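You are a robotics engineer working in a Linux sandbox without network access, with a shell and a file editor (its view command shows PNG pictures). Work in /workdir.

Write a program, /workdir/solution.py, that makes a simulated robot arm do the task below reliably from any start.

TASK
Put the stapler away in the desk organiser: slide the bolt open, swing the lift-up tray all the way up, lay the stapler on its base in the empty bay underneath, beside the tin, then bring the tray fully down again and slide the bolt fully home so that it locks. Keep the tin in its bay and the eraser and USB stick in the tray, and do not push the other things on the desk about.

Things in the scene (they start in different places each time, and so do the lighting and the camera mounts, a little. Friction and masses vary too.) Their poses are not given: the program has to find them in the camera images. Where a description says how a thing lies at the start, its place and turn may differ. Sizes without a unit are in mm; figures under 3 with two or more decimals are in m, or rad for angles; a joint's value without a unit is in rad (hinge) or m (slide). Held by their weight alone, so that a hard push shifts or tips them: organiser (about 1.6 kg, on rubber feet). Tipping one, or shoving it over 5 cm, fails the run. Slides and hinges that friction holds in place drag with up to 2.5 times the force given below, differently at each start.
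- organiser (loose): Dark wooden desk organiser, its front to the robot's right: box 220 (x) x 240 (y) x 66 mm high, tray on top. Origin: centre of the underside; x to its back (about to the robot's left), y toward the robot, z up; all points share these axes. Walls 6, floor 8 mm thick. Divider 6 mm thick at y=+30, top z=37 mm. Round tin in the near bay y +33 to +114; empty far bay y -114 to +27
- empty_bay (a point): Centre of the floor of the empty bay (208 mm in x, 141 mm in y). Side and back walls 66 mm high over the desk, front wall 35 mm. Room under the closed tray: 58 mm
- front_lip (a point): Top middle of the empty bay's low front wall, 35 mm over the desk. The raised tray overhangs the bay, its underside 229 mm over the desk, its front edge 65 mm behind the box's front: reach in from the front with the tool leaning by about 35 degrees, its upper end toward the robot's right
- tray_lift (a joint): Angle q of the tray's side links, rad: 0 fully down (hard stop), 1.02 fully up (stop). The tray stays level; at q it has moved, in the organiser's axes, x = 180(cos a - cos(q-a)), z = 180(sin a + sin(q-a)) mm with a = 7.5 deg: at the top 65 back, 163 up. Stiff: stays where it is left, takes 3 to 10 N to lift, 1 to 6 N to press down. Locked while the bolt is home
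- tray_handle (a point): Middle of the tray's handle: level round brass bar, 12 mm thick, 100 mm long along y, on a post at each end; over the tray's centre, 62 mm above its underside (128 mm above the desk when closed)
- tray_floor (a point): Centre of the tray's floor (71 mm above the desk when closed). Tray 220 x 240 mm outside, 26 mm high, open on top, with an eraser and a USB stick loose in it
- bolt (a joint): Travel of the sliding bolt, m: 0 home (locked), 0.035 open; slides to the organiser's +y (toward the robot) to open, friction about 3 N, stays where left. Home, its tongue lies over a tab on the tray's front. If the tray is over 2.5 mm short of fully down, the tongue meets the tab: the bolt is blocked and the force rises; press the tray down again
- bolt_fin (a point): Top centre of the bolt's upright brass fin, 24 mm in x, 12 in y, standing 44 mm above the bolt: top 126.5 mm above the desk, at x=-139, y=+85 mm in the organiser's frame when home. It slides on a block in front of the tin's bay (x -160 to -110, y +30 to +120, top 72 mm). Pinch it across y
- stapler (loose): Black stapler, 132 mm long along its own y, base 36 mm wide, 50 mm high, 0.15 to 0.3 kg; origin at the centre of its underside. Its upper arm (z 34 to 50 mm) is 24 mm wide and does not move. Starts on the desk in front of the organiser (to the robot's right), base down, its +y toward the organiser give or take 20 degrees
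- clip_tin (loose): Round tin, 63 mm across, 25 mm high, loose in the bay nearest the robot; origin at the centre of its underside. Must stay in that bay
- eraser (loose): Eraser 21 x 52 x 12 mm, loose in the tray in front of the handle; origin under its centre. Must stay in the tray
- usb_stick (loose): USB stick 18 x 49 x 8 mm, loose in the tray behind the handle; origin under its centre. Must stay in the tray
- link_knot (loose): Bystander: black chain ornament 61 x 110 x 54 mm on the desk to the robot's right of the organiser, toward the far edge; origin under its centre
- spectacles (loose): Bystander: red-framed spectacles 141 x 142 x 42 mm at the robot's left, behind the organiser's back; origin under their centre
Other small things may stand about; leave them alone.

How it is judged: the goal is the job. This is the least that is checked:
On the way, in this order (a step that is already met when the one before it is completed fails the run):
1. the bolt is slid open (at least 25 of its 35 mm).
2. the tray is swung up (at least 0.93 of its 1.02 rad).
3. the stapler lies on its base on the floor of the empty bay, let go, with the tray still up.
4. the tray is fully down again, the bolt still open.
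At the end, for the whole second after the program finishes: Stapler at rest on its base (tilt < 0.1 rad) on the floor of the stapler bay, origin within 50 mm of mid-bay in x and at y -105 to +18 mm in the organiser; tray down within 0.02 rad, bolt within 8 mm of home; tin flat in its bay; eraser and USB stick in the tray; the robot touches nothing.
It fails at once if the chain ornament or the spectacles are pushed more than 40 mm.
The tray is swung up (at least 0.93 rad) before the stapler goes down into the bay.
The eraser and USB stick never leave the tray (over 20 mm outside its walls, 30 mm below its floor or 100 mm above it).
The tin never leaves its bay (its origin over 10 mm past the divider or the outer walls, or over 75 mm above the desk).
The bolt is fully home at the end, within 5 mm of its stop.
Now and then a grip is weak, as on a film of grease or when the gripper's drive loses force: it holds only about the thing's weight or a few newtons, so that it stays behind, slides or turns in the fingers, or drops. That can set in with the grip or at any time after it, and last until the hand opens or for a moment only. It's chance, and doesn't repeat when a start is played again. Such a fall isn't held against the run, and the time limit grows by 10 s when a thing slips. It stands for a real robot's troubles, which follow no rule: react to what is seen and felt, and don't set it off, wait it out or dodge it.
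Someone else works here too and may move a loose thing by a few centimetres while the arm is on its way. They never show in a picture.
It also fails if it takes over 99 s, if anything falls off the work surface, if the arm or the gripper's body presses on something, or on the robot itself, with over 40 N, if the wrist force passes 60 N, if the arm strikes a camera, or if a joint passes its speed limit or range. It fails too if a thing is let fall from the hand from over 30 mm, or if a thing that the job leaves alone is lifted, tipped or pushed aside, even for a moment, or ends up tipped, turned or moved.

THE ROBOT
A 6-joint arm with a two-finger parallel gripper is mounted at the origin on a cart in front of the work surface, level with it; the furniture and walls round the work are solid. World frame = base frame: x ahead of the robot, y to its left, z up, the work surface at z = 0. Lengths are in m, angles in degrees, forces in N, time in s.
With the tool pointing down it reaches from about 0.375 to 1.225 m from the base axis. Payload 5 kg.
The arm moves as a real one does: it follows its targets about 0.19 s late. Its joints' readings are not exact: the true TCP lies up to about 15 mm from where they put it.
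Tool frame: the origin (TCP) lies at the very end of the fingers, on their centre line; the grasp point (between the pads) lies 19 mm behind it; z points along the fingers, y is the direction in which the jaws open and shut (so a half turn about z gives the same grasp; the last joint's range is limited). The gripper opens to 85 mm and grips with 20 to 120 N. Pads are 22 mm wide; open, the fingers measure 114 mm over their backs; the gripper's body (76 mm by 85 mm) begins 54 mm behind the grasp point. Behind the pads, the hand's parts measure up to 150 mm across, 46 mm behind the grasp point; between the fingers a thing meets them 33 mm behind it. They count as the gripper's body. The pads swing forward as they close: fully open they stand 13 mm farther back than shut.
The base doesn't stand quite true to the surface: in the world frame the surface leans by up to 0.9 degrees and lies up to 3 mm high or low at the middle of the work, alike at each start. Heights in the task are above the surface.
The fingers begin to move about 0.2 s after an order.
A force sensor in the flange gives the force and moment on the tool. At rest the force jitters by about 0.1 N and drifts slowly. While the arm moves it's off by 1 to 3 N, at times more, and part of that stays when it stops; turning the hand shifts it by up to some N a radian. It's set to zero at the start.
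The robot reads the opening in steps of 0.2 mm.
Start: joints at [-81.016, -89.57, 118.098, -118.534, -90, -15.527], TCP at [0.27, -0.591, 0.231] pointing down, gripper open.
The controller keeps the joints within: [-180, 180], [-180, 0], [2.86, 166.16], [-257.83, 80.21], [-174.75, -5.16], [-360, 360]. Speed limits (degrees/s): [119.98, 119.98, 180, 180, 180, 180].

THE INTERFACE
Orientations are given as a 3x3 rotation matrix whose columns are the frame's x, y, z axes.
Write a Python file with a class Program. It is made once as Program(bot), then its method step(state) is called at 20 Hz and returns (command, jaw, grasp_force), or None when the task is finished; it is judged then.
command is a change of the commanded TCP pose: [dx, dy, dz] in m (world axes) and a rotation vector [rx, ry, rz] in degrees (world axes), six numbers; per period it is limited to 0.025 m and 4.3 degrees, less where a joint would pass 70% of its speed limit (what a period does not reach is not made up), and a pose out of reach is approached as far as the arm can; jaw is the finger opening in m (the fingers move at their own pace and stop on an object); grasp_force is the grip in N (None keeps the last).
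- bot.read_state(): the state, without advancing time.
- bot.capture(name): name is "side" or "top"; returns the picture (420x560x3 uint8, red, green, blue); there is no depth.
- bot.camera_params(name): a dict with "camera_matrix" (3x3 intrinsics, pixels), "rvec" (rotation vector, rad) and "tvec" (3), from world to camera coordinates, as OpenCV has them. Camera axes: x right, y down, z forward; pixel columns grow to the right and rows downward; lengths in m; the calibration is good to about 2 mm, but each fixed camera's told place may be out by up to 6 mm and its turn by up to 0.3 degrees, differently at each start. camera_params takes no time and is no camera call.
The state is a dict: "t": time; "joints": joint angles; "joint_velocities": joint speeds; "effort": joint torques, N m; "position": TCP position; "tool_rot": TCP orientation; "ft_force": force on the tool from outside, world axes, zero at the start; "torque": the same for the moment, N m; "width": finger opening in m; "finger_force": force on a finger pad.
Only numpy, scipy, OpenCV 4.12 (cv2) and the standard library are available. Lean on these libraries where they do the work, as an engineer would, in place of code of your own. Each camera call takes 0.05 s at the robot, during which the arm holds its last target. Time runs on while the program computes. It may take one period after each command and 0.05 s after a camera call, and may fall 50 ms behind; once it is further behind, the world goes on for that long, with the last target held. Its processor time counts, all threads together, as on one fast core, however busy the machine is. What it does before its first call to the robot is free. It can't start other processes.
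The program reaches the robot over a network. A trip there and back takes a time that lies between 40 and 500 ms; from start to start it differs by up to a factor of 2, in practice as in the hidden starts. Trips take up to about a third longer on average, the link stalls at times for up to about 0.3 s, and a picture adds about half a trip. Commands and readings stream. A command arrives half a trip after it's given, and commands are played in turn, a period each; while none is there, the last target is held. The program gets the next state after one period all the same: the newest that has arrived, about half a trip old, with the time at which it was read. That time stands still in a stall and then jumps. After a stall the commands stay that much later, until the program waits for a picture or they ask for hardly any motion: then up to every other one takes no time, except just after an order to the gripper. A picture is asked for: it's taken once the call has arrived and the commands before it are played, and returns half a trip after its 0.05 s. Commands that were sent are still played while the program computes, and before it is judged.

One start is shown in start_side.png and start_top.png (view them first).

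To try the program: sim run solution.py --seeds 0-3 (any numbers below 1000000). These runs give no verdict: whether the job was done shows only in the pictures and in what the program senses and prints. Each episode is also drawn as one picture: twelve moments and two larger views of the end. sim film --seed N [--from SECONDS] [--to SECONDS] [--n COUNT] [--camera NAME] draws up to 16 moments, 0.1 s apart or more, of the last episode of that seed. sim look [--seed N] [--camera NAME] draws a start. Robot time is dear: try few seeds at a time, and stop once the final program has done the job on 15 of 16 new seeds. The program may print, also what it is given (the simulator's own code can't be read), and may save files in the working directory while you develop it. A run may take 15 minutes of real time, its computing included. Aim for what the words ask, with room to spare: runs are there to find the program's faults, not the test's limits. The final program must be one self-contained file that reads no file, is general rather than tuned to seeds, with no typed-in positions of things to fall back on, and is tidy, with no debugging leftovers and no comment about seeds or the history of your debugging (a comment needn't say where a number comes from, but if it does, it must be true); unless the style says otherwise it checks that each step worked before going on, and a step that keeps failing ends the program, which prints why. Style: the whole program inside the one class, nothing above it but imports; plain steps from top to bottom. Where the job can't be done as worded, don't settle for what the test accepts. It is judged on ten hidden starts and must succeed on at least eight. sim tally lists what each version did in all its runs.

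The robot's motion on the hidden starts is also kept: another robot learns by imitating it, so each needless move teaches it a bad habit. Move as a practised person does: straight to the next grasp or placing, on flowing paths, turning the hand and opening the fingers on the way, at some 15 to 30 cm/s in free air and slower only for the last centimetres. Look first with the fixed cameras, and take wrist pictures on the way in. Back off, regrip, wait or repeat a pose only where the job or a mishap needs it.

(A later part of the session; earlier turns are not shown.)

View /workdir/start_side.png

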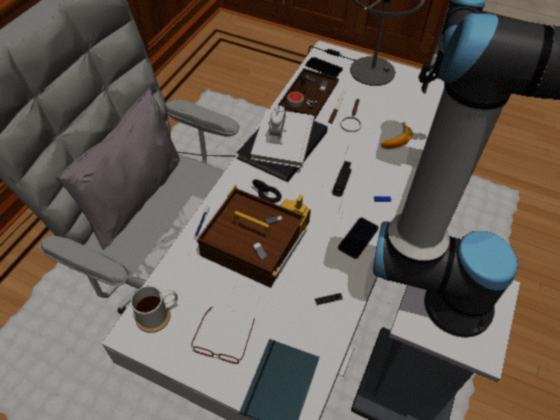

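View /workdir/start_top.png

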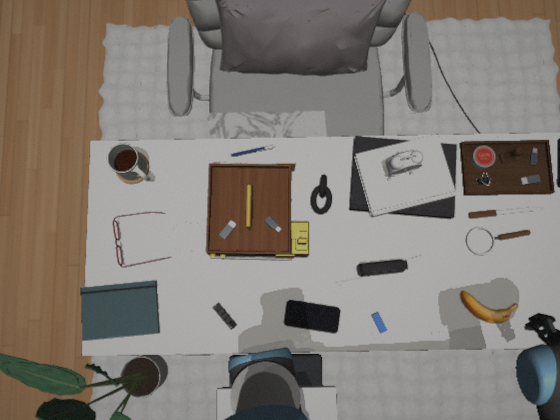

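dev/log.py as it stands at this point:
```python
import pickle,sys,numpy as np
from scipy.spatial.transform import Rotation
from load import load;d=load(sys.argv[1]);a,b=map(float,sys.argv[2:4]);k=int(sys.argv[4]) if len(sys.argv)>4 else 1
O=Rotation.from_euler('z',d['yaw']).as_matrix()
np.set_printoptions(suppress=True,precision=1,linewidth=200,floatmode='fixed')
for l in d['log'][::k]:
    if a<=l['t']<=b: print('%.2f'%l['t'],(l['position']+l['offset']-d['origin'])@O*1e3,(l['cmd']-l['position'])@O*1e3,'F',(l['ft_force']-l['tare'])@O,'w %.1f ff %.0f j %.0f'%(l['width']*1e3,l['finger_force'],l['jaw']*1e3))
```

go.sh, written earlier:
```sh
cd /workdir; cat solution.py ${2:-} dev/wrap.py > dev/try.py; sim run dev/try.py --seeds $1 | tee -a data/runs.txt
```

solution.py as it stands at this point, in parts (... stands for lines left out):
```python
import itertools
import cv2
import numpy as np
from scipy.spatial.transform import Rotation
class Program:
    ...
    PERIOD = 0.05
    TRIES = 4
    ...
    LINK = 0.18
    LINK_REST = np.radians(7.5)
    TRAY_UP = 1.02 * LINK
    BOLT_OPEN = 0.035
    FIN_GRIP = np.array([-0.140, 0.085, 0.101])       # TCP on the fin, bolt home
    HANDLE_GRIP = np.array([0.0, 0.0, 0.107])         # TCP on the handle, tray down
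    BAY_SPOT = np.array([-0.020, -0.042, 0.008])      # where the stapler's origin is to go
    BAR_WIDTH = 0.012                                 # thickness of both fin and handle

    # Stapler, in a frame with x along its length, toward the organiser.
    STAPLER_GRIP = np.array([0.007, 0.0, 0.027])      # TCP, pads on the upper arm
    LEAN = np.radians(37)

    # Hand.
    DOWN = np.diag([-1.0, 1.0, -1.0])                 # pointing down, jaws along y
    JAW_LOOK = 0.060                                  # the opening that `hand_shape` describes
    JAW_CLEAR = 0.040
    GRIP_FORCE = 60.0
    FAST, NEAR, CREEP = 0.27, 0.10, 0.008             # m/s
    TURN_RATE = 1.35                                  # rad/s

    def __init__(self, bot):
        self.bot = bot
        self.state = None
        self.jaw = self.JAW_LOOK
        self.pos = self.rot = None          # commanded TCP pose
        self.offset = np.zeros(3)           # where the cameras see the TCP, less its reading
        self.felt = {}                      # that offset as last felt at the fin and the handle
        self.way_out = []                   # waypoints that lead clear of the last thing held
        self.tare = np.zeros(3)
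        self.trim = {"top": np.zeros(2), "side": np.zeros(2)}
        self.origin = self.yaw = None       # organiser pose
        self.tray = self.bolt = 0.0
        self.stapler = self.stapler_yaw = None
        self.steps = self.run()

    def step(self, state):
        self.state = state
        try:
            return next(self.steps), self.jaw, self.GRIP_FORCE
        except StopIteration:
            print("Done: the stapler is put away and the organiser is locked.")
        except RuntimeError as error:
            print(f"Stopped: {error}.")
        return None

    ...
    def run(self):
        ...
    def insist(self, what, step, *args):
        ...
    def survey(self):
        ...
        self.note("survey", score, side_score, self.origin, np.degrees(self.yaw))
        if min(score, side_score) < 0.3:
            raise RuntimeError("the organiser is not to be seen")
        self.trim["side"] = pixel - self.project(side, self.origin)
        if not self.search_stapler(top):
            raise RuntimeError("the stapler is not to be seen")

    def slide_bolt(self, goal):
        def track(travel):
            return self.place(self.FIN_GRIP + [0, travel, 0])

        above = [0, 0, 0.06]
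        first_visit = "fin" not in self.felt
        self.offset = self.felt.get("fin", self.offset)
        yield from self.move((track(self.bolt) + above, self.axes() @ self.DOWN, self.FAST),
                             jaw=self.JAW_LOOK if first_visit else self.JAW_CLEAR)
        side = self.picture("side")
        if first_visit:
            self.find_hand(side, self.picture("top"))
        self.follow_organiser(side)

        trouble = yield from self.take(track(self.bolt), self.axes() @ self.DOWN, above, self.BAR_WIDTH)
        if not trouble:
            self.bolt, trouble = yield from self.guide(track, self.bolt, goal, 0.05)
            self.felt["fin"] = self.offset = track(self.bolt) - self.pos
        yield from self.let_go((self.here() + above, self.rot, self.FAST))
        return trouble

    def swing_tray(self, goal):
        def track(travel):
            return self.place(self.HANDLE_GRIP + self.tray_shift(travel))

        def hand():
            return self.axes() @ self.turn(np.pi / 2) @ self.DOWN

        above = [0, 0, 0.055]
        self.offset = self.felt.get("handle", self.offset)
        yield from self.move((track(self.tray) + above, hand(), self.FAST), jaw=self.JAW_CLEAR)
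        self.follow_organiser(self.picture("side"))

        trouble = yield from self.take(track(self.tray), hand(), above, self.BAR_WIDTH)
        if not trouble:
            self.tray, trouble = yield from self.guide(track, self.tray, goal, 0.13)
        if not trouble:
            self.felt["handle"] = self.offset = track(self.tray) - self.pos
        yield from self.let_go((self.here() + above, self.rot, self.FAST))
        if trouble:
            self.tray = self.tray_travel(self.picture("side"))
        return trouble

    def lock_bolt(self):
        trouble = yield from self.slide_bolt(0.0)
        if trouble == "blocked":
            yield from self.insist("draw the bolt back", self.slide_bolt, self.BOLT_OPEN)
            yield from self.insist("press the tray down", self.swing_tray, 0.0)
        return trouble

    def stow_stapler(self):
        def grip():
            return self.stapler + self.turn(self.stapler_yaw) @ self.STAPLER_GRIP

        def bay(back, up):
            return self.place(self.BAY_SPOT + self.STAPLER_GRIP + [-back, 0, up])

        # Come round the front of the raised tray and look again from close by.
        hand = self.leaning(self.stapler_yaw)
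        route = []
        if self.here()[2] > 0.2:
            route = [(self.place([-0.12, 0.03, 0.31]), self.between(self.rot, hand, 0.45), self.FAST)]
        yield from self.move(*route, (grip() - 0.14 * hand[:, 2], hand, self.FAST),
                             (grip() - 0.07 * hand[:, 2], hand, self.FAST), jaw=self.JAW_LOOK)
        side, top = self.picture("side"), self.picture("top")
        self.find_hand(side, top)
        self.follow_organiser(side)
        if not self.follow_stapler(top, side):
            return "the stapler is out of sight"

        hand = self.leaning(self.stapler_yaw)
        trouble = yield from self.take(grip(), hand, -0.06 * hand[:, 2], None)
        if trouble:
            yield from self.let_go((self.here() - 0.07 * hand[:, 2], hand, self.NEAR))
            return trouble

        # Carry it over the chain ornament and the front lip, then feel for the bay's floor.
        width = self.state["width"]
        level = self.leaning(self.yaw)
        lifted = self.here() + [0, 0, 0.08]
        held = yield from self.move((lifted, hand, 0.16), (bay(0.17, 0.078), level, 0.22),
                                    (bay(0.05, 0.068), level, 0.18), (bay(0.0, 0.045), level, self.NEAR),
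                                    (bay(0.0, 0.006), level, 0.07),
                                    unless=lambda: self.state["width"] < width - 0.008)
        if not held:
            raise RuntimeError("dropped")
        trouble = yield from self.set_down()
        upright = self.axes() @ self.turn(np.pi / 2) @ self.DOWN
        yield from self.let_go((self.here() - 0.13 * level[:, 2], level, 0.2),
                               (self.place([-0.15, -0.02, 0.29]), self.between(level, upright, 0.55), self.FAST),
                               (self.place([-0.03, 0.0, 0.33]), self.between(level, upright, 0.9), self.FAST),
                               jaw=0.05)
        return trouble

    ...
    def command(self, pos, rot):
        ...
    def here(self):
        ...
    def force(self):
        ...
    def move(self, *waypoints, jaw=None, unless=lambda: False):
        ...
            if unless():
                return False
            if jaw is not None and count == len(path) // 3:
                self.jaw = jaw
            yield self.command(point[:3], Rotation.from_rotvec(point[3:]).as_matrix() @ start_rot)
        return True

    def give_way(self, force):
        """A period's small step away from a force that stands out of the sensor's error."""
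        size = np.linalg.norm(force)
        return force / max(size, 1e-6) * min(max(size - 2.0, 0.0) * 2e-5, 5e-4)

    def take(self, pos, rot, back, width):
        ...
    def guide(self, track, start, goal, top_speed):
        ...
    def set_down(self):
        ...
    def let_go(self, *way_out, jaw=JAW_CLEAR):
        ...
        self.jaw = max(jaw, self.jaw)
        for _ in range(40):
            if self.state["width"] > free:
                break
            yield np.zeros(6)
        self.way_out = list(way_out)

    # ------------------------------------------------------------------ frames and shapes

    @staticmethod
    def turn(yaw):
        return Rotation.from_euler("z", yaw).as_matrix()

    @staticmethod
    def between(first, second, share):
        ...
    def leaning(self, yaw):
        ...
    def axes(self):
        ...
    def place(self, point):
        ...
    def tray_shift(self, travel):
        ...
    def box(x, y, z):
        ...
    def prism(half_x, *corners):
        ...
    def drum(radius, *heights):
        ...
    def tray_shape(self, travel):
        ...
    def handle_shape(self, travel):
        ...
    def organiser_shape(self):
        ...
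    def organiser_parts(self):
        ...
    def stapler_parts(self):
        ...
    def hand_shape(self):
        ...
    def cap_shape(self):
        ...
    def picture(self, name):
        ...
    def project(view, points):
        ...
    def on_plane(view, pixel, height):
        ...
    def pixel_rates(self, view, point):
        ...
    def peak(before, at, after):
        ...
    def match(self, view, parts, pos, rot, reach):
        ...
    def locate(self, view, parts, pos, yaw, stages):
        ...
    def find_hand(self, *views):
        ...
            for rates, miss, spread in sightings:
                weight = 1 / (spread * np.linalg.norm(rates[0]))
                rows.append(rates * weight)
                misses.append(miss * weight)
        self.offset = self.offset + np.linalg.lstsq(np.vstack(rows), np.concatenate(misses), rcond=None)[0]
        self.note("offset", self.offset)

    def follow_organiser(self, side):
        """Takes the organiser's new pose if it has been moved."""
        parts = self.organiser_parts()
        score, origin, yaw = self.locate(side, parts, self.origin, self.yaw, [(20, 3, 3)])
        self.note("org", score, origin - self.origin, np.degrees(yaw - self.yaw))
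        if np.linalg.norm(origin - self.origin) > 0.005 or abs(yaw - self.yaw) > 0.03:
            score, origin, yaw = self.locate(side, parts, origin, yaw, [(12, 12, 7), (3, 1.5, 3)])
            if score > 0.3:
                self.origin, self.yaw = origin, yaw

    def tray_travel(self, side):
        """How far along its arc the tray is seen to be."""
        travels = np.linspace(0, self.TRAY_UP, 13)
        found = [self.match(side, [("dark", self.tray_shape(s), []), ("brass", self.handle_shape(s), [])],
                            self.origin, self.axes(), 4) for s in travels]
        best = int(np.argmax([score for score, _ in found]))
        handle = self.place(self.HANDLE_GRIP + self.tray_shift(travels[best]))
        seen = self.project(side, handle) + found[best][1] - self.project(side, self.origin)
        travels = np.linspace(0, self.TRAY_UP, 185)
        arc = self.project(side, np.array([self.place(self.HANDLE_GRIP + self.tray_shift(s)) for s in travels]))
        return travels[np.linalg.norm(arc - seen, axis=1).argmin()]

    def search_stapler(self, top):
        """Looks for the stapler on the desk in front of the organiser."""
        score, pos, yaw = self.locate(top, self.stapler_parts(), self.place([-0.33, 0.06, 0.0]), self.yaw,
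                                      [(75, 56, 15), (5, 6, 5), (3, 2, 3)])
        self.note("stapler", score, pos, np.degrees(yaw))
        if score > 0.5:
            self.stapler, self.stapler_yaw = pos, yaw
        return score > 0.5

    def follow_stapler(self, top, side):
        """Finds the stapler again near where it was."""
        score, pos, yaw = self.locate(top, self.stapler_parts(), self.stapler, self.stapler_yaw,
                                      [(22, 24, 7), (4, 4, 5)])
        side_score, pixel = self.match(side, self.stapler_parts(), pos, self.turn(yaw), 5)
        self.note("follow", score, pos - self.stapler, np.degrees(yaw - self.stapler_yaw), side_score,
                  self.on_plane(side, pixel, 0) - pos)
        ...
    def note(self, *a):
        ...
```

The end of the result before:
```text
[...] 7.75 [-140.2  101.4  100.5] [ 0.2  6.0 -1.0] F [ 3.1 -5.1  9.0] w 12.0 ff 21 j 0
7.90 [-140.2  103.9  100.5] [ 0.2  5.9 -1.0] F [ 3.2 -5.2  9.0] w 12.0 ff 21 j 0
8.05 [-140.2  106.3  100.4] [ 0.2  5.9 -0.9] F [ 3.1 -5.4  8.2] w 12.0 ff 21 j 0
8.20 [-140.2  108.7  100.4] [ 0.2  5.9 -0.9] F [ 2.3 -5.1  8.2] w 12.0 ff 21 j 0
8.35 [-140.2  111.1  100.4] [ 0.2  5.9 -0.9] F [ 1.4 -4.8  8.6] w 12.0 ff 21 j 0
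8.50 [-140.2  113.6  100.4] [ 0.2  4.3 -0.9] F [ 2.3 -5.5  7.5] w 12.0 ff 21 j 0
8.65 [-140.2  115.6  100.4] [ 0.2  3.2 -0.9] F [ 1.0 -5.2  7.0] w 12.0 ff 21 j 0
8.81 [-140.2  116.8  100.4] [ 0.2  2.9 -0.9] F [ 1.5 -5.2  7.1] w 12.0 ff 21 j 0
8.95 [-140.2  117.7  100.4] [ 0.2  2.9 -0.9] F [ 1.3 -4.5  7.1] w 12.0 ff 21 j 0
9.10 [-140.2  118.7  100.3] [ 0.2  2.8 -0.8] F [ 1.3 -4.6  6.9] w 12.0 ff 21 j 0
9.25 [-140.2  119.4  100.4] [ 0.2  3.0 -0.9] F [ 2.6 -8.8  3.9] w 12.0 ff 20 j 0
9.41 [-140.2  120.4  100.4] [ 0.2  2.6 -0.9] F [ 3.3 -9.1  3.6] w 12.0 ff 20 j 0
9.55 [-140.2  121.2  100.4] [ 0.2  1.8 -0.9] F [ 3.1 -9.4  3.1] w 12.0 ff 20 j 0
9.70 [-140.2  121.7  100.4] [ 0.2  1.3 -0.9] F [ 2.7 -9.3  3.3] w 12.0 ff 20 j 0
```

```bash
cd /workdir; python3 - <<'E'
s=open('solution.py').read()
def sub(a,b,new):
    global s
    i=s.index(a);j=s.index(b,i);s=s[:i]+new+s[j:]
s=s.replace("    GRIP_FORCE = 60.0\n","    LIGHT_GRIP, FIRM_GRIP = 20.0, 50.0                # N; a light grip slips before forces get high\n")
s=s.replace("0.27, 0.10, 0.008 ","0.27, 0.10, 0.006 ")
s=s.replace("        self.jaw = self.JAW_LOOK\n","        self.jaw, self.grip = self.JAW_LOOK, self.LIGHT_GRIP\n",1)
s=s.replace("self.jaw, self.GRIP_FORCE","self.jaw, self.grip")
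s=s.replace("        self.felt = {}                      # that offset as last felt at the fin and the handle\n","        self.upright_offset = None          # the same with the hand upright over the organiser\n")
sub("    def slide_bolt","    def lock_bolt",'''    def slide_bolt(self, goal):
        def track(travel):
            return self.place(self.FIN_GRIP + [0, travel, 0])

        above = np.array([0, 0, 0.06])
        first_visit = self.upright_offset is None
        yield from self.move((track(self.bolt) + above, self.axes() @ self.DOWN, self.FAST),
                             jaw=self.JAW_LOOK if first_visit else self.JAW_CLEAR)
        side = self.picture("side")
        if first_visit:
            self.find_hand(side, self.picture("top"))
            self.upright_offset = self.offset
        self.follow_organiser(side)

        trouble = yield from self.take(track(self.bolt), self.axes() @ self.DOWN, above, self.BAR_WIDTHS)
        if trouble:
            yield from self.let_go(above)
            return trouble
        # Bearing down on the fin keeps the organiser from sliding along with the bolt.
        travel, end = yield from self.guide(track, self.bolt, goal, 0.05, overrun=0.004, rise=2.5, press=12.0)
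        fin = track(travel)
        yield from self.let_go(above, check=lambda: self.follow_organiser(self.picture("side")))
        travel = (fin - track(0.0)) @ self.axes()[:, 1]
        self.note("bolt", end, travel)
        if end != "slipped" and abs(travel - goal) < (0.005 if end == "stopped" else 0.0025):
            self.bolt = goal
            return None
        self.bolt = np.clip(travel, 0.0, self.BOLT_OPEN)
        return "it is blocked" if end == "stopped" else "it stayed behind"

    def swing_tray(self, goal):
        def track(travel):
            return self.place(self.HANDLE_GRIP + self.tray_shift(travel))

        def hand():
            return self.axes() @ self.turn(np.pi / 2) @ self.DOWN

        above = np.array([0, 0, 0.055])
        raising = goal > 0
        self.offset = self.upright_offset
        yield from self.move((track(self.tray) + above, hand(), self.FAST), jaw=self.JAW_CLEAR)
        self.follow_organiser(self.picture("side"))

        trouble = yield from self.take(track(self.tray), hand(), above, self.BAR_WIDTHS,
                                       self.FIRM_GRIP if raising else self.LIGHT_GRIP)
        end = None
        if not trouble:
            # Pulling against the upper stop would tip the organiser; the lower one is felt for.
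            self.tray, end = yield from self.guide(track, self.tray, goal, 0.14,
                                                   overrun=0.0 if raising else 0.008, rise=5.0)
        yield from self.let_go(above, check=lambda: self.follow_tray(self.picture("side"), self.picture("top")))
        self.note("tray", str(end), self.tray / self.LINK)
        if raising and self.tray > goal - 0.008:
            return None
        if not raising and end == "stopped" and self.tray < 0.005:
            self.tray = 0.0
            return None
        return trouble or "it stayed behind"

''')
s=s.replace('trouble == "blocked"','trouble == "it is blocked"')
s=s.replace("-0.06 * hand[:, 2], None)","-0.06 * hand[:, 2], self.STAPLER_WIDTHS)")
s=s.replace("self.let_go((self.here() - 0.07 * hand[:, 2], hand, self.NEAR))","self.let_go(-0.07 * hand[:, 2])")
s=s.replace("(bay(0.0, 0.006), level, 0.07)","(bay(0.0, 0.004), level, 0.07)")
sub("        yield from self.let_go((self.here() - 0.13","        return trouble\n\n    # ---",'''        yield from self.let_go(-0.13 * level[:, 2], jaw=0.05)
        self.way_out += [(self.place([-0.15, -0.02, 0.29]), self.between(level, upright, 0.55), self.FAST),
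                         (self.place([-0.03, 0.0, 0.33]), self.between(level, upright, 0.9), self.FAST)]
''')
s=s.replace("    BAR_WIDTH = 0.012                                 # thickness of both fin and handle\n","    BAR_WIDTHS = (0.008, 0.016)                       # opening that holds the fin or the handle\n")
s=s.replace("    LEAN =","    STAPLER_WIDTHS = (0.018, 0.042)\n    LEAN =")
sub("    def give_way","    # ------------------------------------------------------------------ frames",'''    def take(self, pos, rot, back, widths, grip=LIGHT_GRIP):
        """Comes in from `back` of a grip pose and shuts the fingers on a thing of these widths."""
        route = [(pos, rot, self.NEAR)]
        if np.linalg.norm(np.cross(self.here() - pos, back)) > 0.006 * np.linalg.norm(back):
            route.insert(0, (pos + 0.8 * back, rot, self.NEAR))
        self.tare = self.state["ft_force"]
        free = yield from self.move(*route, jaw=min(self.jaw, widths[1] + 0.024),
                                    unless=lambda: np.linalg.norm(self.force()) > 10)
        if not free:
            yield self.command(self.state["position"], self.rot)
            return "the hand met something on the way in"

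        self.jaw, self.grip = 0.0, grip
        openings = [self.state["width"]]
        for _ in range(60):
            yield np.zeros(6)
            openings.append(self.state["width"])
            if openings[-1] > openings[0] - 0.004:
                self.tare = self.state["ft_force"]
            elif self.state["finger_force"] > 10 and np.ptp(openings[-2:]) < 0.0005 or openings[-1] < 0.003:
                break
        self.note("take", openings[-1], self.state["finger_force"], self.force() @ self.axes())
        return None if widths[0] < openings[-1] < widths[1] else "the fingers missed"

    def guide(self, track, start, goal, top_speed, overrun, rise, press=0.0):
        """Leads the held fin or handle along its track, creeping to `overrun` past the goal.

        A stop is felt as a `rise` of the force over the drag; `press` is a downward force to keep.
        Returns the travel reached and how it ended: "stopped", "slipped" or "arrived".
        """
        sign = 1.0 if goal > 0 else -1.0
        shift = self.pos - track(start)
        travel, speed, sink, drags, high = start, 0.0, 0.0, [], 0
        while sign * (travel - goal) < overrun:
            along = sign * (track(travel + 1e-4) - track(travel)) / 1e-4
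            push = -self.force() @ along
            reached = travel + sign * (self.state["position"] - self.pos) @ along
            short = sign * (goal - reached)
            if not self.BAR_WIDTHS[0] < self.state["width"] < self.BAR_WIDTHS[1]:
                return reached, "slipped"
            drag = np.median(drags[-12:]) if len(drags) > 3 else 8.0
            high = high + 1 if push > drag + (rise if short < 0.005 else 2 * rise) else 0
            if high > 1 or push > 25:
                self.note("stop", short, push, drag)
                yield self.command(self.state["position"], self.rot)
                return reached, "stopped"
            if sign * (reached - start) > 0.002 and short > 0.002:
                drags.append(push)
            left = max(sign * (goal + sign * min(overrun, 0.001) - travel) - 0.001, 0.0)
            speed = min(speed + 0.25 * self.PERIOD, top_speed, np.sqrt(self.CREEP ** 2 + 0.3 * left))
            travel += sign * speed * self.PERIOD
            if press:
                sink = 0.001 if not sink else np.clip(sink + 4e-6 * (press - self.force()[2]), 2e-4, 0.003)
            yield self.command(track(travel) + shift - [0, 0, sink], self.rot)
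        return travel, "arrived"

    def set_down(self):
        """Creeps down until the floor bears the stapler."""
        start = self.pos[2]
        self.tare = self.state["ft_force"]
        while self.force()[2] < 4.0:
            if start - self.pos[2] > 0.02:
                return "no floor was felt"
            yield self.command(self.pos - [0, 0, self.CREEP * self.PERIOD], self.rot)
        self.note("floor", start - self.state["position"][2], self.force())
        yield self.command(self.state["position"], self.rot)
        return None

    def let_go(self, back, jaw=JAW_CLEAR, check=None):
        """Opens the fingers and runs a `check` meanwhile; the next move starts by going `back`."""
        free = min(self.state["width"] + 0.003, jaw - 0.002)
        self.jaw = max(jaw, self.jaw)
        for _ in range(3):
            yield np.zeros(6)
        if check:
            check()
        for _ in range(40):
            if self.state["width"] > free:
                break
            yield np.zeros(6)
        self.way_out = [(self.here() + back, self.rot, 0.2)]

''')
sub("    def follow_organiser","    def search_stapler",'''    def follow_organiser(self, side):
        """Takes up any shift of the organiser."""
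        parts = self.organiser_parts()
        score, origin, yaw = self.locate(side, parts, self.origin, self.yaw, [(20, 3, 3)])
        self.note("org", score, (origin - self.origin) @ self.axes(), np.degrees(yaw - self.yaw))
        if np.linalg.norm(origin - self.origin) > 0.005 or abs(yaw - self.yaw) > 0.02:
            score, origin, self.yaw = self.locate(side, parts, origin, yaw, [(12, 12, 7), (3, 1.5, 3)])
        if score < 0.25:
            raise RuntimeError("the organiser is lost from sight")
        self.origin = origin

    def follow_tray(self, side, top):
        """Sees how far along its arc the tray is, and where that leaves the organiser."""
        def seen(view, travel, reach):
            parts = [("wood" if view is top else "dark", self.tray_shape(travel), []),
                     ("brass", self.handle_shape(travel), [])]
            score, pixel = self.match(view, parts, self.origin, self.axes(), reach)
            return score, pixel - self.project(view, self.origin)

        def centre(view, travels):
            return self.project(view, np.array([self.place([0, 0, 0.09] + self.tray_shift(s)) for s in travels]))

        guesses = np.linspace(0, self.TRAY_UP, 7)
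        guess = max(guesses, key=lambda s: seen(side, s, 6)[0] + seen(top, s, 6)[0])
        travels = np.linspace(0, self.TRAY_UP, 185)
        for _ in range(2):
            misses = [centre(view, travels) - centre(view, [guess]) - seen(view, guess, 7)[1] for view in (side, top)]
            guess = travels[np.square(np.hstack(misses)).sum(axis=1).argmin()]
        self.note("tray seen", self.tray, guess, [seen(v, guess, 7)[0] for v in (side, top)], [seen(v, guess, 7)[1] for v in (side, top)])
        self.tray = guess
        self.follow_organiser(side)

''')
open('solution.py','w').write(s)
E
bash dev/go.sh 0
```

```text
seed 0: ran (36.16 s, 0.06 s of it while the program computed)
  peaks (forces smoothed over 0.04 s; joint_speed as a share of its limit): {'wrist_N': 50.92, 'joint_speed': 0.37}
  printed:
    data/r_221765685.pkl
    0.26 survey 0.7075 0.7062 [0.5607, 0.0801, 0.0] 79.3
    0.26 stapler 0.9304 [0.5235, -0.1842, 0.0] 114.9
    3.16 cap side 0.7398 [-0.901, 0.8619]
    3.16 hand side 0.446 [-0.1566, 0.5379]
    3.16 cap top 0.9465 [-0.8, -1.0]
    3.16 offset [0.0005, 0.0009, -0.0016]
    3.16 org 0.677 [-0.0001, -0.0002, 0.0] 0.2277
    4.70 take 0.012 23.8 [-0.7, 5.4, 5.8]
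    5.95 stop 0.0004 9.8 5.4
    6.30 org 0.6709 [-0.0002, 0.0008, 0.0] -0.0451
    6.30 bolt stopped 0.0338
    8.35 org 0.5441 [-0.0002, 0.0002, 0.0] -0.0842
    9.90 take 0.0106 48.6 [-0.9, 0.8, 1.2]
    12.44 tray seen 0.1838 0.1836 [0.3285, 0.1337] [[-0.0157, 0.2397], [-0.154, -0.8411]]
    12.44 org 0.4267 [0.0019, -0.0005, 0.0] 0.0066
    12.44 tray arrived 1.0
    15.50 cap side 0.6312 [-0.9, -1.0]
    15.50 hand side 0.366 [-1.4, 0.8]
    15.50 cap top 0.7065 [-0.8207, -0.4351]
    15.50 hand top 0.3651 [-1.1, 0.8]
    15.50 offset [0.0011, 0.0044, -0.0012]
    15.50 org 0.5779 [-0.0004, -0.0003, 0.0] 0.036
    15.50 follow 0.9204 [-0.0001, 0.0, 0.0] -0.033 0.5666 [0.0021, 0.0028, 0.0]
    17.20 take 0.0237 23.6 [-0.5, 0.2, 3.8]
    20.84 floor 0.0012 [-0.8, -1.0, 4.1]
    23.89 org 0.4959 [0.0001, 0.0003, 0.0] -0.0494
    25.45 take 0.0113 22.1 [-8.3, 1.5, 3.8]
    28.09 stop -0.0007 7.8 1.0
    28.79 tray seen -0.0007 0.0 [0.2873, 0.3689] [[-0.1947, 0.932], [-0.3911, -0.4068]]
    28.79 org 0.5065 [0.001, 0.0006, 0.0] -0.1309
    28.79 tray stopped 0.0
    30.95 org 0.6725 [0.0001, -0.0003, 0.0] -0.0188
    32.55 take 0.012 24.2 [0.6, 1.3, 1.7]
    33.76 stop -0.0008 25.9 5.8
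    34.10 org 0.6614 [-0.0004, 0.0003, 0.0] -0.0116
    34.10 bolt stopped -0.0011
    Done: the stapler is put away and the organiser is locked.
seed 0 drawn, picture: /workdir/pics/film_21_0.png
1 run
```

View /workdir/pics/film_21_0.png

```bash
cd /workdir; python3 dev/log.py -1 9.7 12.9 2; echo; python3 dev/log.py -1 16.9 21.6 3; echo;  python3 dev/log.py -1 25.2 29 2; echo; python3 dev/log.py -1 32.5 34.4 2
```

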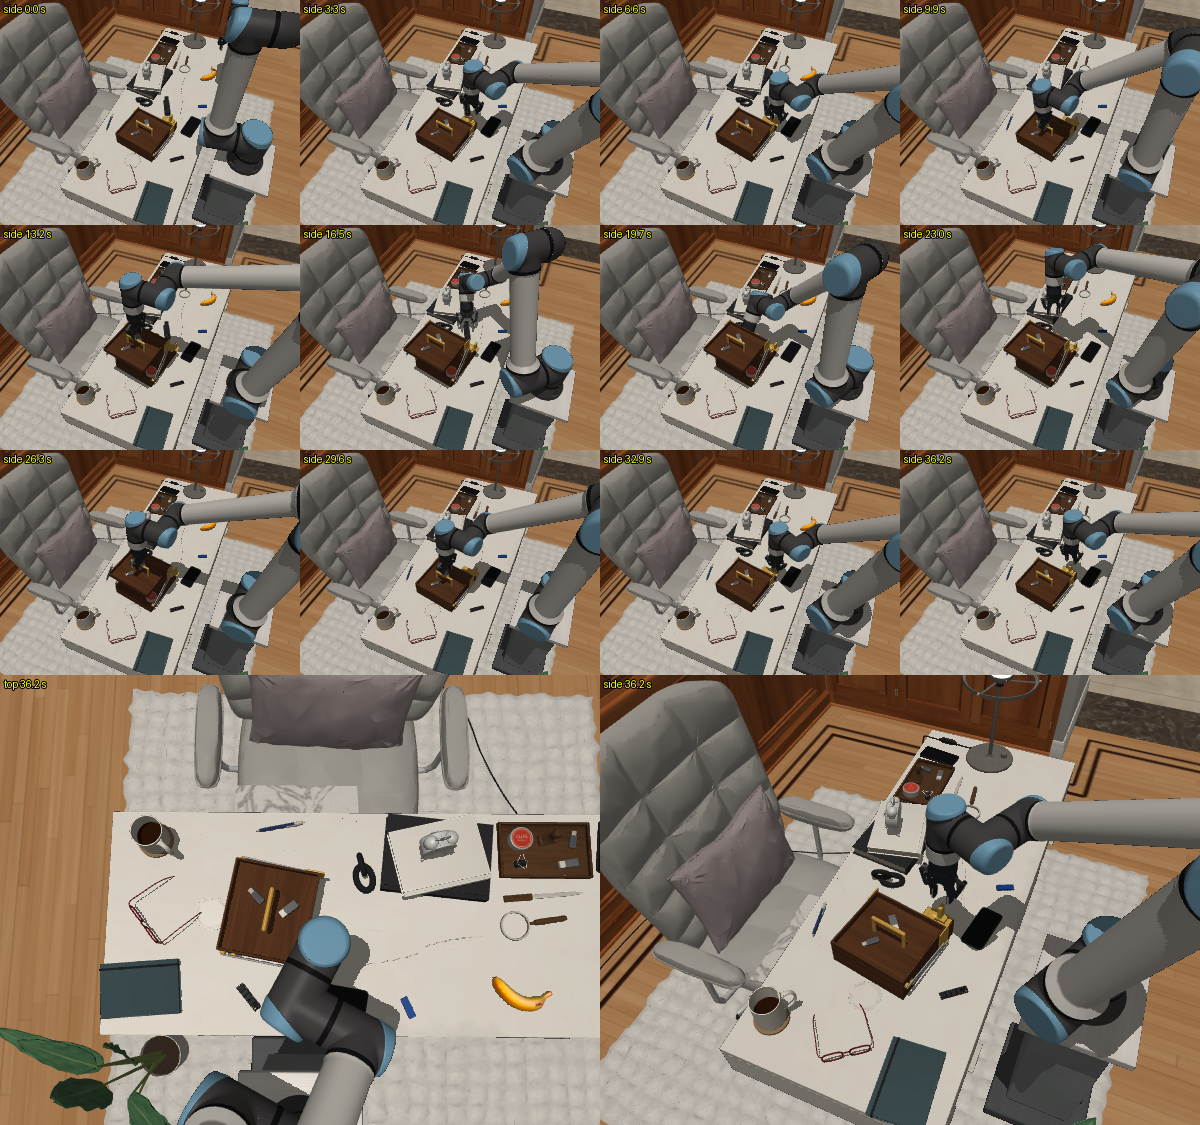

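```text
9.75 [ -0.4   0.9 107.1] [ 0.0 -0.0 -0.1] F [-0.1  0.2 -0.2] w 21.6 ff 0 j 0
9.86 [ -0.5   0.8 107.1] [ 0.1  0.0 -0.1] F [-1.2  1.1  1.0] w 10.6 ff 49 j 0
9.95 [ -0.5   0.8 107.0] [-0.2  0.0  1.8] F [-1.0  0.7  1.6] w 10.6 ff 49 j 0
10.05 [ -0.5   0.8 107.1] [-0.6  0.0  6.1] F [-1.0  0.5  0.4] w 10.6 ff 49 j 0
10.15 [ -0.6   1.0 107.6] [-1.1 -0.1 12.5] F [ 0.3 -3.4 -6.3] w 10.6 ff 49 j 0
10.25 [ -0.8   1.0 109.9] [-1.1 -0.2 19.5] F [-0.4 -2.3 -6.4] w 10.6 ff 49 j 0
10.35 [ -1.3   1.1 114.5] [-0.3 -0.2 26.9] F [-2.0 -2.2 -7.4] w 10.6 ff 49 j 0
10.45 [ -1.8   1.2 121.4] [ 1.5 -0.3 33.7] F [-2.2 -0.6 -8.0] w 10.6 ff 49 j 0
10.55 [ -1.9   1.3 130.7] [ 4.1 -0.4 38.1] F [-4.7  0.3 -6.8] w 10.6 ff 49 j 0
10.65 [ -1.4   1.4 142.4] [ 7.1 -0.5 40.0] F [-4.8  1.8 -6.3] w 10.6 ff 49 j 0
10.75 [  0.2   1.4 155.4] [10.1 -0.5 40.3] F [-4.8  3.9 -6.0] w 10.6 ff 49 j 0
10.85 [  2.7   1.4 168.8] [13.1 -0.5 39.7] F [-4.1  4.4 -7.1] w 10.6 ff 49 j 0
10.96 [  6.7   1.4 183.3] [15.7 -0.5 37.6] F [-3.0  3.2 -6.8] w 10.6 ff 49 j 0
11.06 [ 11.3   1.3 196.4] [18.3 -0.5 35.9] F [-3.2  3.8 -5.7] w 10.6 ff 49 j 0
11.16 [ 17.0   1.3 209.2] [19.7 -0.5 32.8] F [-2.8  5.5 -6.7] w 10.6 ff 49 j 0
11.25 [ 23.0   1.3 220.3] [20.4 -0.5 29.7] F [-3.0  4.6 -5.2] w 10.6 ff 49 j 0
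11.35 [ 29.9   1.3 231.3] [19.6 -0.4 25.1] F [-3.3  5.2 -5.0] w 10.6 ff 49 j 0
11.45 [ 36.8   1.3 240.8] [17.9 -0.4 20.7] F [-3.7  4.5 -5.9] w 10.6 ff 49 j 0
11.55 [ 43.3   1.3 248.8] [15.6 -0.5 16.6] F [-3.1  4.6 -4.8] w 10.6 ff 49 j 0
11.66 [ 49.6   1.3 255.8] [12.4 -0.5 12.3] F [-3.9  4.4 -3.6] w 10.6 ff 49 j 0
11.75 [ 54.2   1.3 260.4] [ 9.6 -0.5  9.1] F [-4.5  4.3 -3.9] w 10.6 ff 49 j 0
11.85 [ 58.3   1.3 264.3] [ 6.1 -0.5  5.7] F [-4.2  4.9 -3.6] w 10.6 ff 49 j 0
11.95 [ 61.2   1.3 266.9] [ 3.6 -0.5  3.5] F [-3.6  3.8 -4.0] w 10.6 ff 49 j 0
12.06 [ 63.0   1.4 268.5] [ 1.8 -0.5  1.9] F [-3.5  4.7 -3.8] w 10.6 ff 49 j 40
12.15 [ 63.9   1.4 269.2] [ 0.9 -0.5  1.4] F [-3.9  4.5 -3.3] w 10.6 ff 49 j 40
12.61 [ 64.8   0.8 270.4] [0.0 0.0 3.3] F [ 0.5  0.3 -0.4] w 40.0 ff 0 j 40
12.70 [ 64.8   0.9 270.5] [ 0.0 -0.0 13.2] F [ 0.8  0.1 -0.6] w 40.0 ff 0 j 40
12.81 [ 64.8   0.9 271.9] [-0.8  0.0 28.0] F [ 1.6 -0.1 -1.1] w 40.0 ff 0 j 40

16.94 [-260.9   -8.5   27.1] [ 0.1  0.1 -0.1] F [-0.5  0.5  0.1] w 49.2 ff 0 j 0
17.10 [-260.8   -8.5   27.1] [ 0.0  0.1 -0.1] F [ 0.4 -1.0  0.9] w 25.5 ff 0 j 0
17.24 [-260.8   -8.6   27.1] [0.0 0.1 0.7] F [-0.1  0.2  3.8] w 23.7 ff 24 j 0
17.39 [-260.9   -8.6   27.2] [ 0.0  0.1 10.4] F [-0.6 -0.7  0.1] w 23.7 ff 23 j 0
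17.54 [-260.7   -8.3   29.5] [-0.1 -0.2 29.5] F [-0.0  0.5 -3.5] w 23.7 ff 23 j 0
17.69 [-260.7   -8.2   40.7] [ 0.1 -0.3 42.1] F [ 0.5  1.5 -3.3] w 23.7 ff 23 j 0
17.84 [-260.8   -8.4   60.7] [ 6.2 -2.7 41.0] F [ 0.6  0.3 -2.6] w 23.7 ff 23 j 0
18.00 [-259.6   -9.2   84.1] [ 24.7 -10.2  24.7] F [ 0.3  1.2 -2.3] w 23.7 ff 23 j 0
18.14 [-251.2  -12.8   99.5] [ 41.9 -17.4  11.4] F [-1.7  1.3 -1.5] w 23.7 ff 23 j 0
18.30 [-230.9  -21.4  107.1] [ 47.6 -17.5   4.8] F [-1.4 -2.7 -1.4] w 23.7 ff 23 j 0
18.45 [-206.5  -31.2  109.8] [ 49.8 -10.6   1.1] F [-1.5 -1.9 -2.2] w 23.7 ff 23 j 0
18.60 [-180.7  -38.4  110.7] [50.9 -3.6 -2.1] F [-1.5 -2.0 -2.4] w 23.7 ff 23 j 0
18.74 [-155.7  -41.2  110.0] [52.8 -0.8 -3.6] F [-2.6 -4.1 -1.0] w 23.7 ff 23 j 0
18.89 [-128.8  -42.0  108.2] [52.0 -0.0 -4.4] F [-2.0 -5.0 -1.9] w 23.7 ff 23 j 0
19.04 [-102.1  -42.2  106.1] [45.6  0.2 -6.4] F [-3.0 -4.0 -2.2] w 23.7 ff 23 j 0
19.19 [-77.1 -42.1 103.3] [35.3  0.2 -9.5] F [-1.7 -3.1 -1.7] w 23.7 ff 23 j 0
19.34 [-57.3 -42.0  98.9] [ 29.1   0.1 -11.4] F [-2.4 -4.1 -3.6] w 23.7 ff 23 j 0
19.49 [-41.8 -42.0  93.2] [ 25.0   0.0 -12.7] F [-2.4 -4.8 -2.3] w 23.7 ff 23 j 0
19.64 [-28.2 -42.0  86.9] [ 15.9  -0.0 -15.5] F [-1.2 -3.9 -1.8] w 23.7 ff 23 j 0
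19.79 [-18.0 -41.9  79.6] [  6.0  -0.1 -18.6] F [-1.7 -3.8 -2.1] w 23.7 ff 23 j 0
19.94 [-13.4 -41.9  70.6] [  1.4  -0.1 -20.0] F [-1.9 -4.0 -2.0] w 23.7 ff 23 j 0
20.09 [-12.2 -41.9  60.4] [  0.3  -0.1 -18.3] F [-1.8 -4.9 -2.3] w 23.7 ff 23 j 0
20.24 [-12.0 -41.9  50.4] [  0.1  -0.1 -11.2] F [-2.3 -4.0 -2.3] w 23.7 ff 23 j 0
20.39 [-11.9 -41.8  42.9] [-0.0 -0.2 -4.2] F [0.0 0.0 0.0] w 23.7 ff 23 j 0
20.54 [-11.9 -41.8  39.8] [-0.0 -0.2 -2.0] F [-0.0 -0.2 -0.0] w 23.7 ff 23 j 0
20.69 [-11.9 -41.8  38.6] [-0.0 -0.2 -1.7] F [ 0.2 -0.5 -0.1] w 23.7 ff 23 j 0
20.84 [-11.9 -41.9  37.8] [0.0 0.0 0.0] F [-1.1  0.6  4.1] w 23.7 ff 23 j 0
20.99 [-12.0 -42.2  37.1] [0.0 0.3 0.6] F [-1.9  1.5  7.6] w 23.7 ff 24 j 50
21.15 [-11.9 -42.1  37.6] [-0.0  0.1  0.2] F [ 0.8 -0.3  2.3] w 23.7 ff 23 j 50
21.30 [-15.5 -42.0  37.3] [-1.9  0.0  2.7] F [0.4 0.5 2.4] w 43.2 ff 0 j 50
21.44 [-15.8 -41.9  37.7] [-12.0  -0.0  16.8] F [0.7 0.7 2.2] w 49.9 ff 0 j 50
21.59 [-19.3 -41.8  42.5] [-25.4  -0.2  35.5] F [0.8 0.3 0.5] w 49.9 ff 0 j 50

25.24 [ 66.2   0.3 270.4] [ 0.0 -0.0 -0.1] F [0.1 0.1 0.0] w 29.2 ff 0 j 0
25.34 [ 66.2   0.3 270.3] [ 0.0 -0.0 -0.0] F [-9.9  1.3  1.7] w 14.3 ff 5 j 0
25.45 [ 65.8   0.2 270.5] [-0.1  0.1 -0.6] F [-8.3  1.5  3.8] w 11.3 ff 22 j 0
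25.54 [ 65.8   0.2 270.5] [-2.5  0.1 -2.6] F [-8.2  1.6  4.0] w 11.3 ff 22 j 0
25.65 [ 65.5   0.1 270.3] [-6.4  0.2 -6.2] F [-8.3  2.1  6.2] w 11.3 ff 22 j 0
25.75 [ 64.4  -0.1 269.7] [-11.2   0.4 -11.1] F [-6.7  5.6 12.8] w 11.3 ff 23 j 0
25.84 [ 61.9  -0.1 267.7] [-16.1   0.4 -16.8] F [-6.5  5.2 11.6] w 11.3 ff 23 j 0
25.94 [ 57.6  -0.2 263.7] [-20.2   0.5 -22.9] F [-6.8  4.2 11.1] w 11.3 ff 23 j 0
26.04 [ 51.7  -0.2 257.9] [-22.4   0.5 -28.4] F [-7.6  4.5 11.0] w 11.3 ff 23 j 0
26.15 [ 43.8  -0.3 249.1] [-21.8   0.5 -31.7] F [-8.0  3.5  9.3] w 11.3 ff 22 j 0
26.24 [ 36.5  -0.3 240.0] [-20.7   0.6 -35.1] F [-8.1  3.5  9.5] w 11.3 ff 22 j 0
26.34 [ 28.8  -0.4 228.9] [-18.3   0.7 -36.9] F [-8.0  0.3  7.0] w 11.3 ff 22 j 0
26.45 [ 21.2  -0.5 216.0] [-15.0   0.8 -37.3] F [-6.5 -2.2  5.3] w 11.3 ff 22 j 0
26.55 [ 15.2  -0.6 203.4] [-12.2   0.9 -38.4] F [-4.6 -4.2  3.4] w 11.3 ff 22 j 0
26.65 [ 10.1  -0.7 190.6] [ -9.2   1.0 -38.2] F [-2.4 -6.2  3.3] w 11.3 ff 22 j 0
26.74 [  6.4  -0.9 178.5] [ -6.4   1.2 -37.4] F [-2.4 -8.0  2.2] w 11.3 ff 22 j 0
26.85 [  3.1  -1.0 164.3] [ -3.5   1.3 -33.0] F [-0.3 -8.7  1.2] w 11.3 ff 22 j 0
26.92 [  1.8  -1.1 156.1] [ -2.0   1.3 -32.9] F [ 1.4 -9.7  0.8] w 11.3 ff 22 j 0
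26.92 [  1.8  -1.1 156.1] [ -1.6   1.3 -39.5] F [ 1.4 -9.7  0.8] w 11.3 ff 22 j 0
27.15 [ -0.1  -0.6 135.4] [  0.7   0.9 -23.8] F [ 3.6 -9.6  0.7] w 11.3 ff 22 j 0
27.24 [ -0.2  -0.7 133.2] [  1.1   0.9 -24.9] F [ 5.3 -8.3  1.7] w 11.3 ff 22 j 0
27.34 [ -0.1  -0.8 129.5] [  1.3   1.1 -22.8] F [ 5.3 -7.9  1.8] w 11.3 ff 22 j 0
27.45 [  0.1  -0.8 123.2] [  1.1   1.1 -17.1] F [ 5.5 -9.1  2.3] w 11.3 ff 22 j 0
27.54 [  0.4  -0.9 118.0] [  0.9   1.2 -12.5] F [  6.3 -10.3   1.8] w 11.3 ff 22 j 0
27.64 [  0.8  -0.8 113.2] [ 0.6  1.1 -8.3] F [ 5.4 -8.6  1.6] w 11.3 ff 22 j 0
27.74 [  1.1  -0.8 110.0] [ 0.4  1.1 -5.6] F [ 5.1 -8.9  1.6] w 11.3 ff 22 j 0
27.85 [  1.3  -0.8 108.1] [ 0.3  1.1 -4.3] F [ 5.5 -8.2  2.1] w 11.3 ff 22 j 0
27.94 [  1.5  -0.9 107.2] [ 0.2  1.2 -4.1] F [ 5.0 -7.1  5.1] w 11.3 ff 22 j 0
28.04 [  1.6  -0.9 106.6] [ 0.2  1.2 -4.0] F [ 5.0 -6.1  8.1] w 11.3 ff 22 j 0
28.15 [  1.7  -1.0 106.0] [-0.0  0.0  0.3] F [ 4.9 -5.1  9.5] w 11.3 ff 22 j 40
28.24 [  1.7  -1.0 105.5] [-0.1  0.1  0.8] F [ 4.5 -3.6 11.7] w 11.3 ff 23 j 40
28.84 [  1.6  -1.0 106.3] [-0.0 -0.0  1.1] F [ 1.2 -0.0 -0.2] w 39.8 ff 0 j 40
28.95 [  1.6  -1.0 106.3] [ 0.0 -0.0  7.3] F [ 0.8 -0.2 -0.3] w 40.0 ff 0 j 40

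32.55 [-137.8  120.4  101.1] [ 0.0 -0.5 -1.1] F [0.6 1.3 1.7] w 12.0 ff 24 j 0
32.65 [-137.8  120.4  101.1] [ 0.0 -3.6 -1.2] F [0.5 1.3 1.9] w 12.0 ff 24 j 0
32.76 [-137.9  120.1  100.9] [ 0.1 -8.3 -1.0] F [-0.5  6.1 11.1] w 12.0 ff 26 j 0
32.85 [-137.9  118.4  100.7] [  0.1 -11.6  -0.8] F [-0.1  6.9 13.8] w 12.0 ff 26 j 0
32.95 [-138.0  115.0  100.7] [  0.2 -13.1  -0.8] F [ 0.7  5.7 15.3] w 12.0 ff 26 j 0
33.05 [-138.0  110.5  100.7] [  0.2 -13.7  -0.7] F [ 1.5  5.9 17.0] w 12.0 ff 26 j 0
33.15 [-138.0  105.7  100.7] [  0.2 -13.8  -0.7] F [ 1.8  5.1 16.9] w 12.0 ff 26 j 0
33.25 [-138.0  100.7  100.8] [  0.2 -12.8  -0.8] F [ 1.8  5.2 17.6] w 12.0 ff 26 j 0
33.35 [-138.0   95.7  100.9] [  0.2 -10.1  -0.8] F [ 1.0  4.7 18.1] w 12.0 ff 26 j 0
33.45 [-138.0   91.1  100.9] [ 0.3 -6.1 -0.8] F [ 1.8  6.1 18.0] w 12.0 ff 26 j 0
33.55 [-138.0   87.6  101.0] [ 0.3 -3.2 -0.8] F [ 1.1  5.7 17.8] w 12.0 ff 26 j 0
33.65 [-138.0   85.5  101.0] [ 0.3 -1.7 -0.8] F [ 1.3  5.3 18.4] w 12.0 ff 26 j 0
33.76 [-138.2   84.8  100.8] [0.0 0.0 0.0] F [-4.3 25.9 34.4] w 12.0 ff 31 j 0
33.86 [-138.3   84.5  100.7] [0.1 0.3 0.1] F [-5.9 30.8 40.1] w 12.0 ff 33 j 40
33.96 [-138.3   84.2  101.0] [0.1 0.6 0.1] F [-2.9 22.5 29.7] w 12.0 ff 31 j 40
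34.19 [-138.2   84.7  100.9] [-0.0  0.1  3.2] F [-0.1  0.5 -0.2] w 29.0 ff 0 j 40
34.29 [-138.2   84.8  100.9] [-0.0  0.0 13.2] F [-0.0  0.4 -0.5] w 39.8 ff 0 j 40
34.39 [-138.2   84.9  102.1] [-0.0 -0.1 28.7] F [-0.4  0.5 -1.3] w 40.0 ff 0 j 40
```

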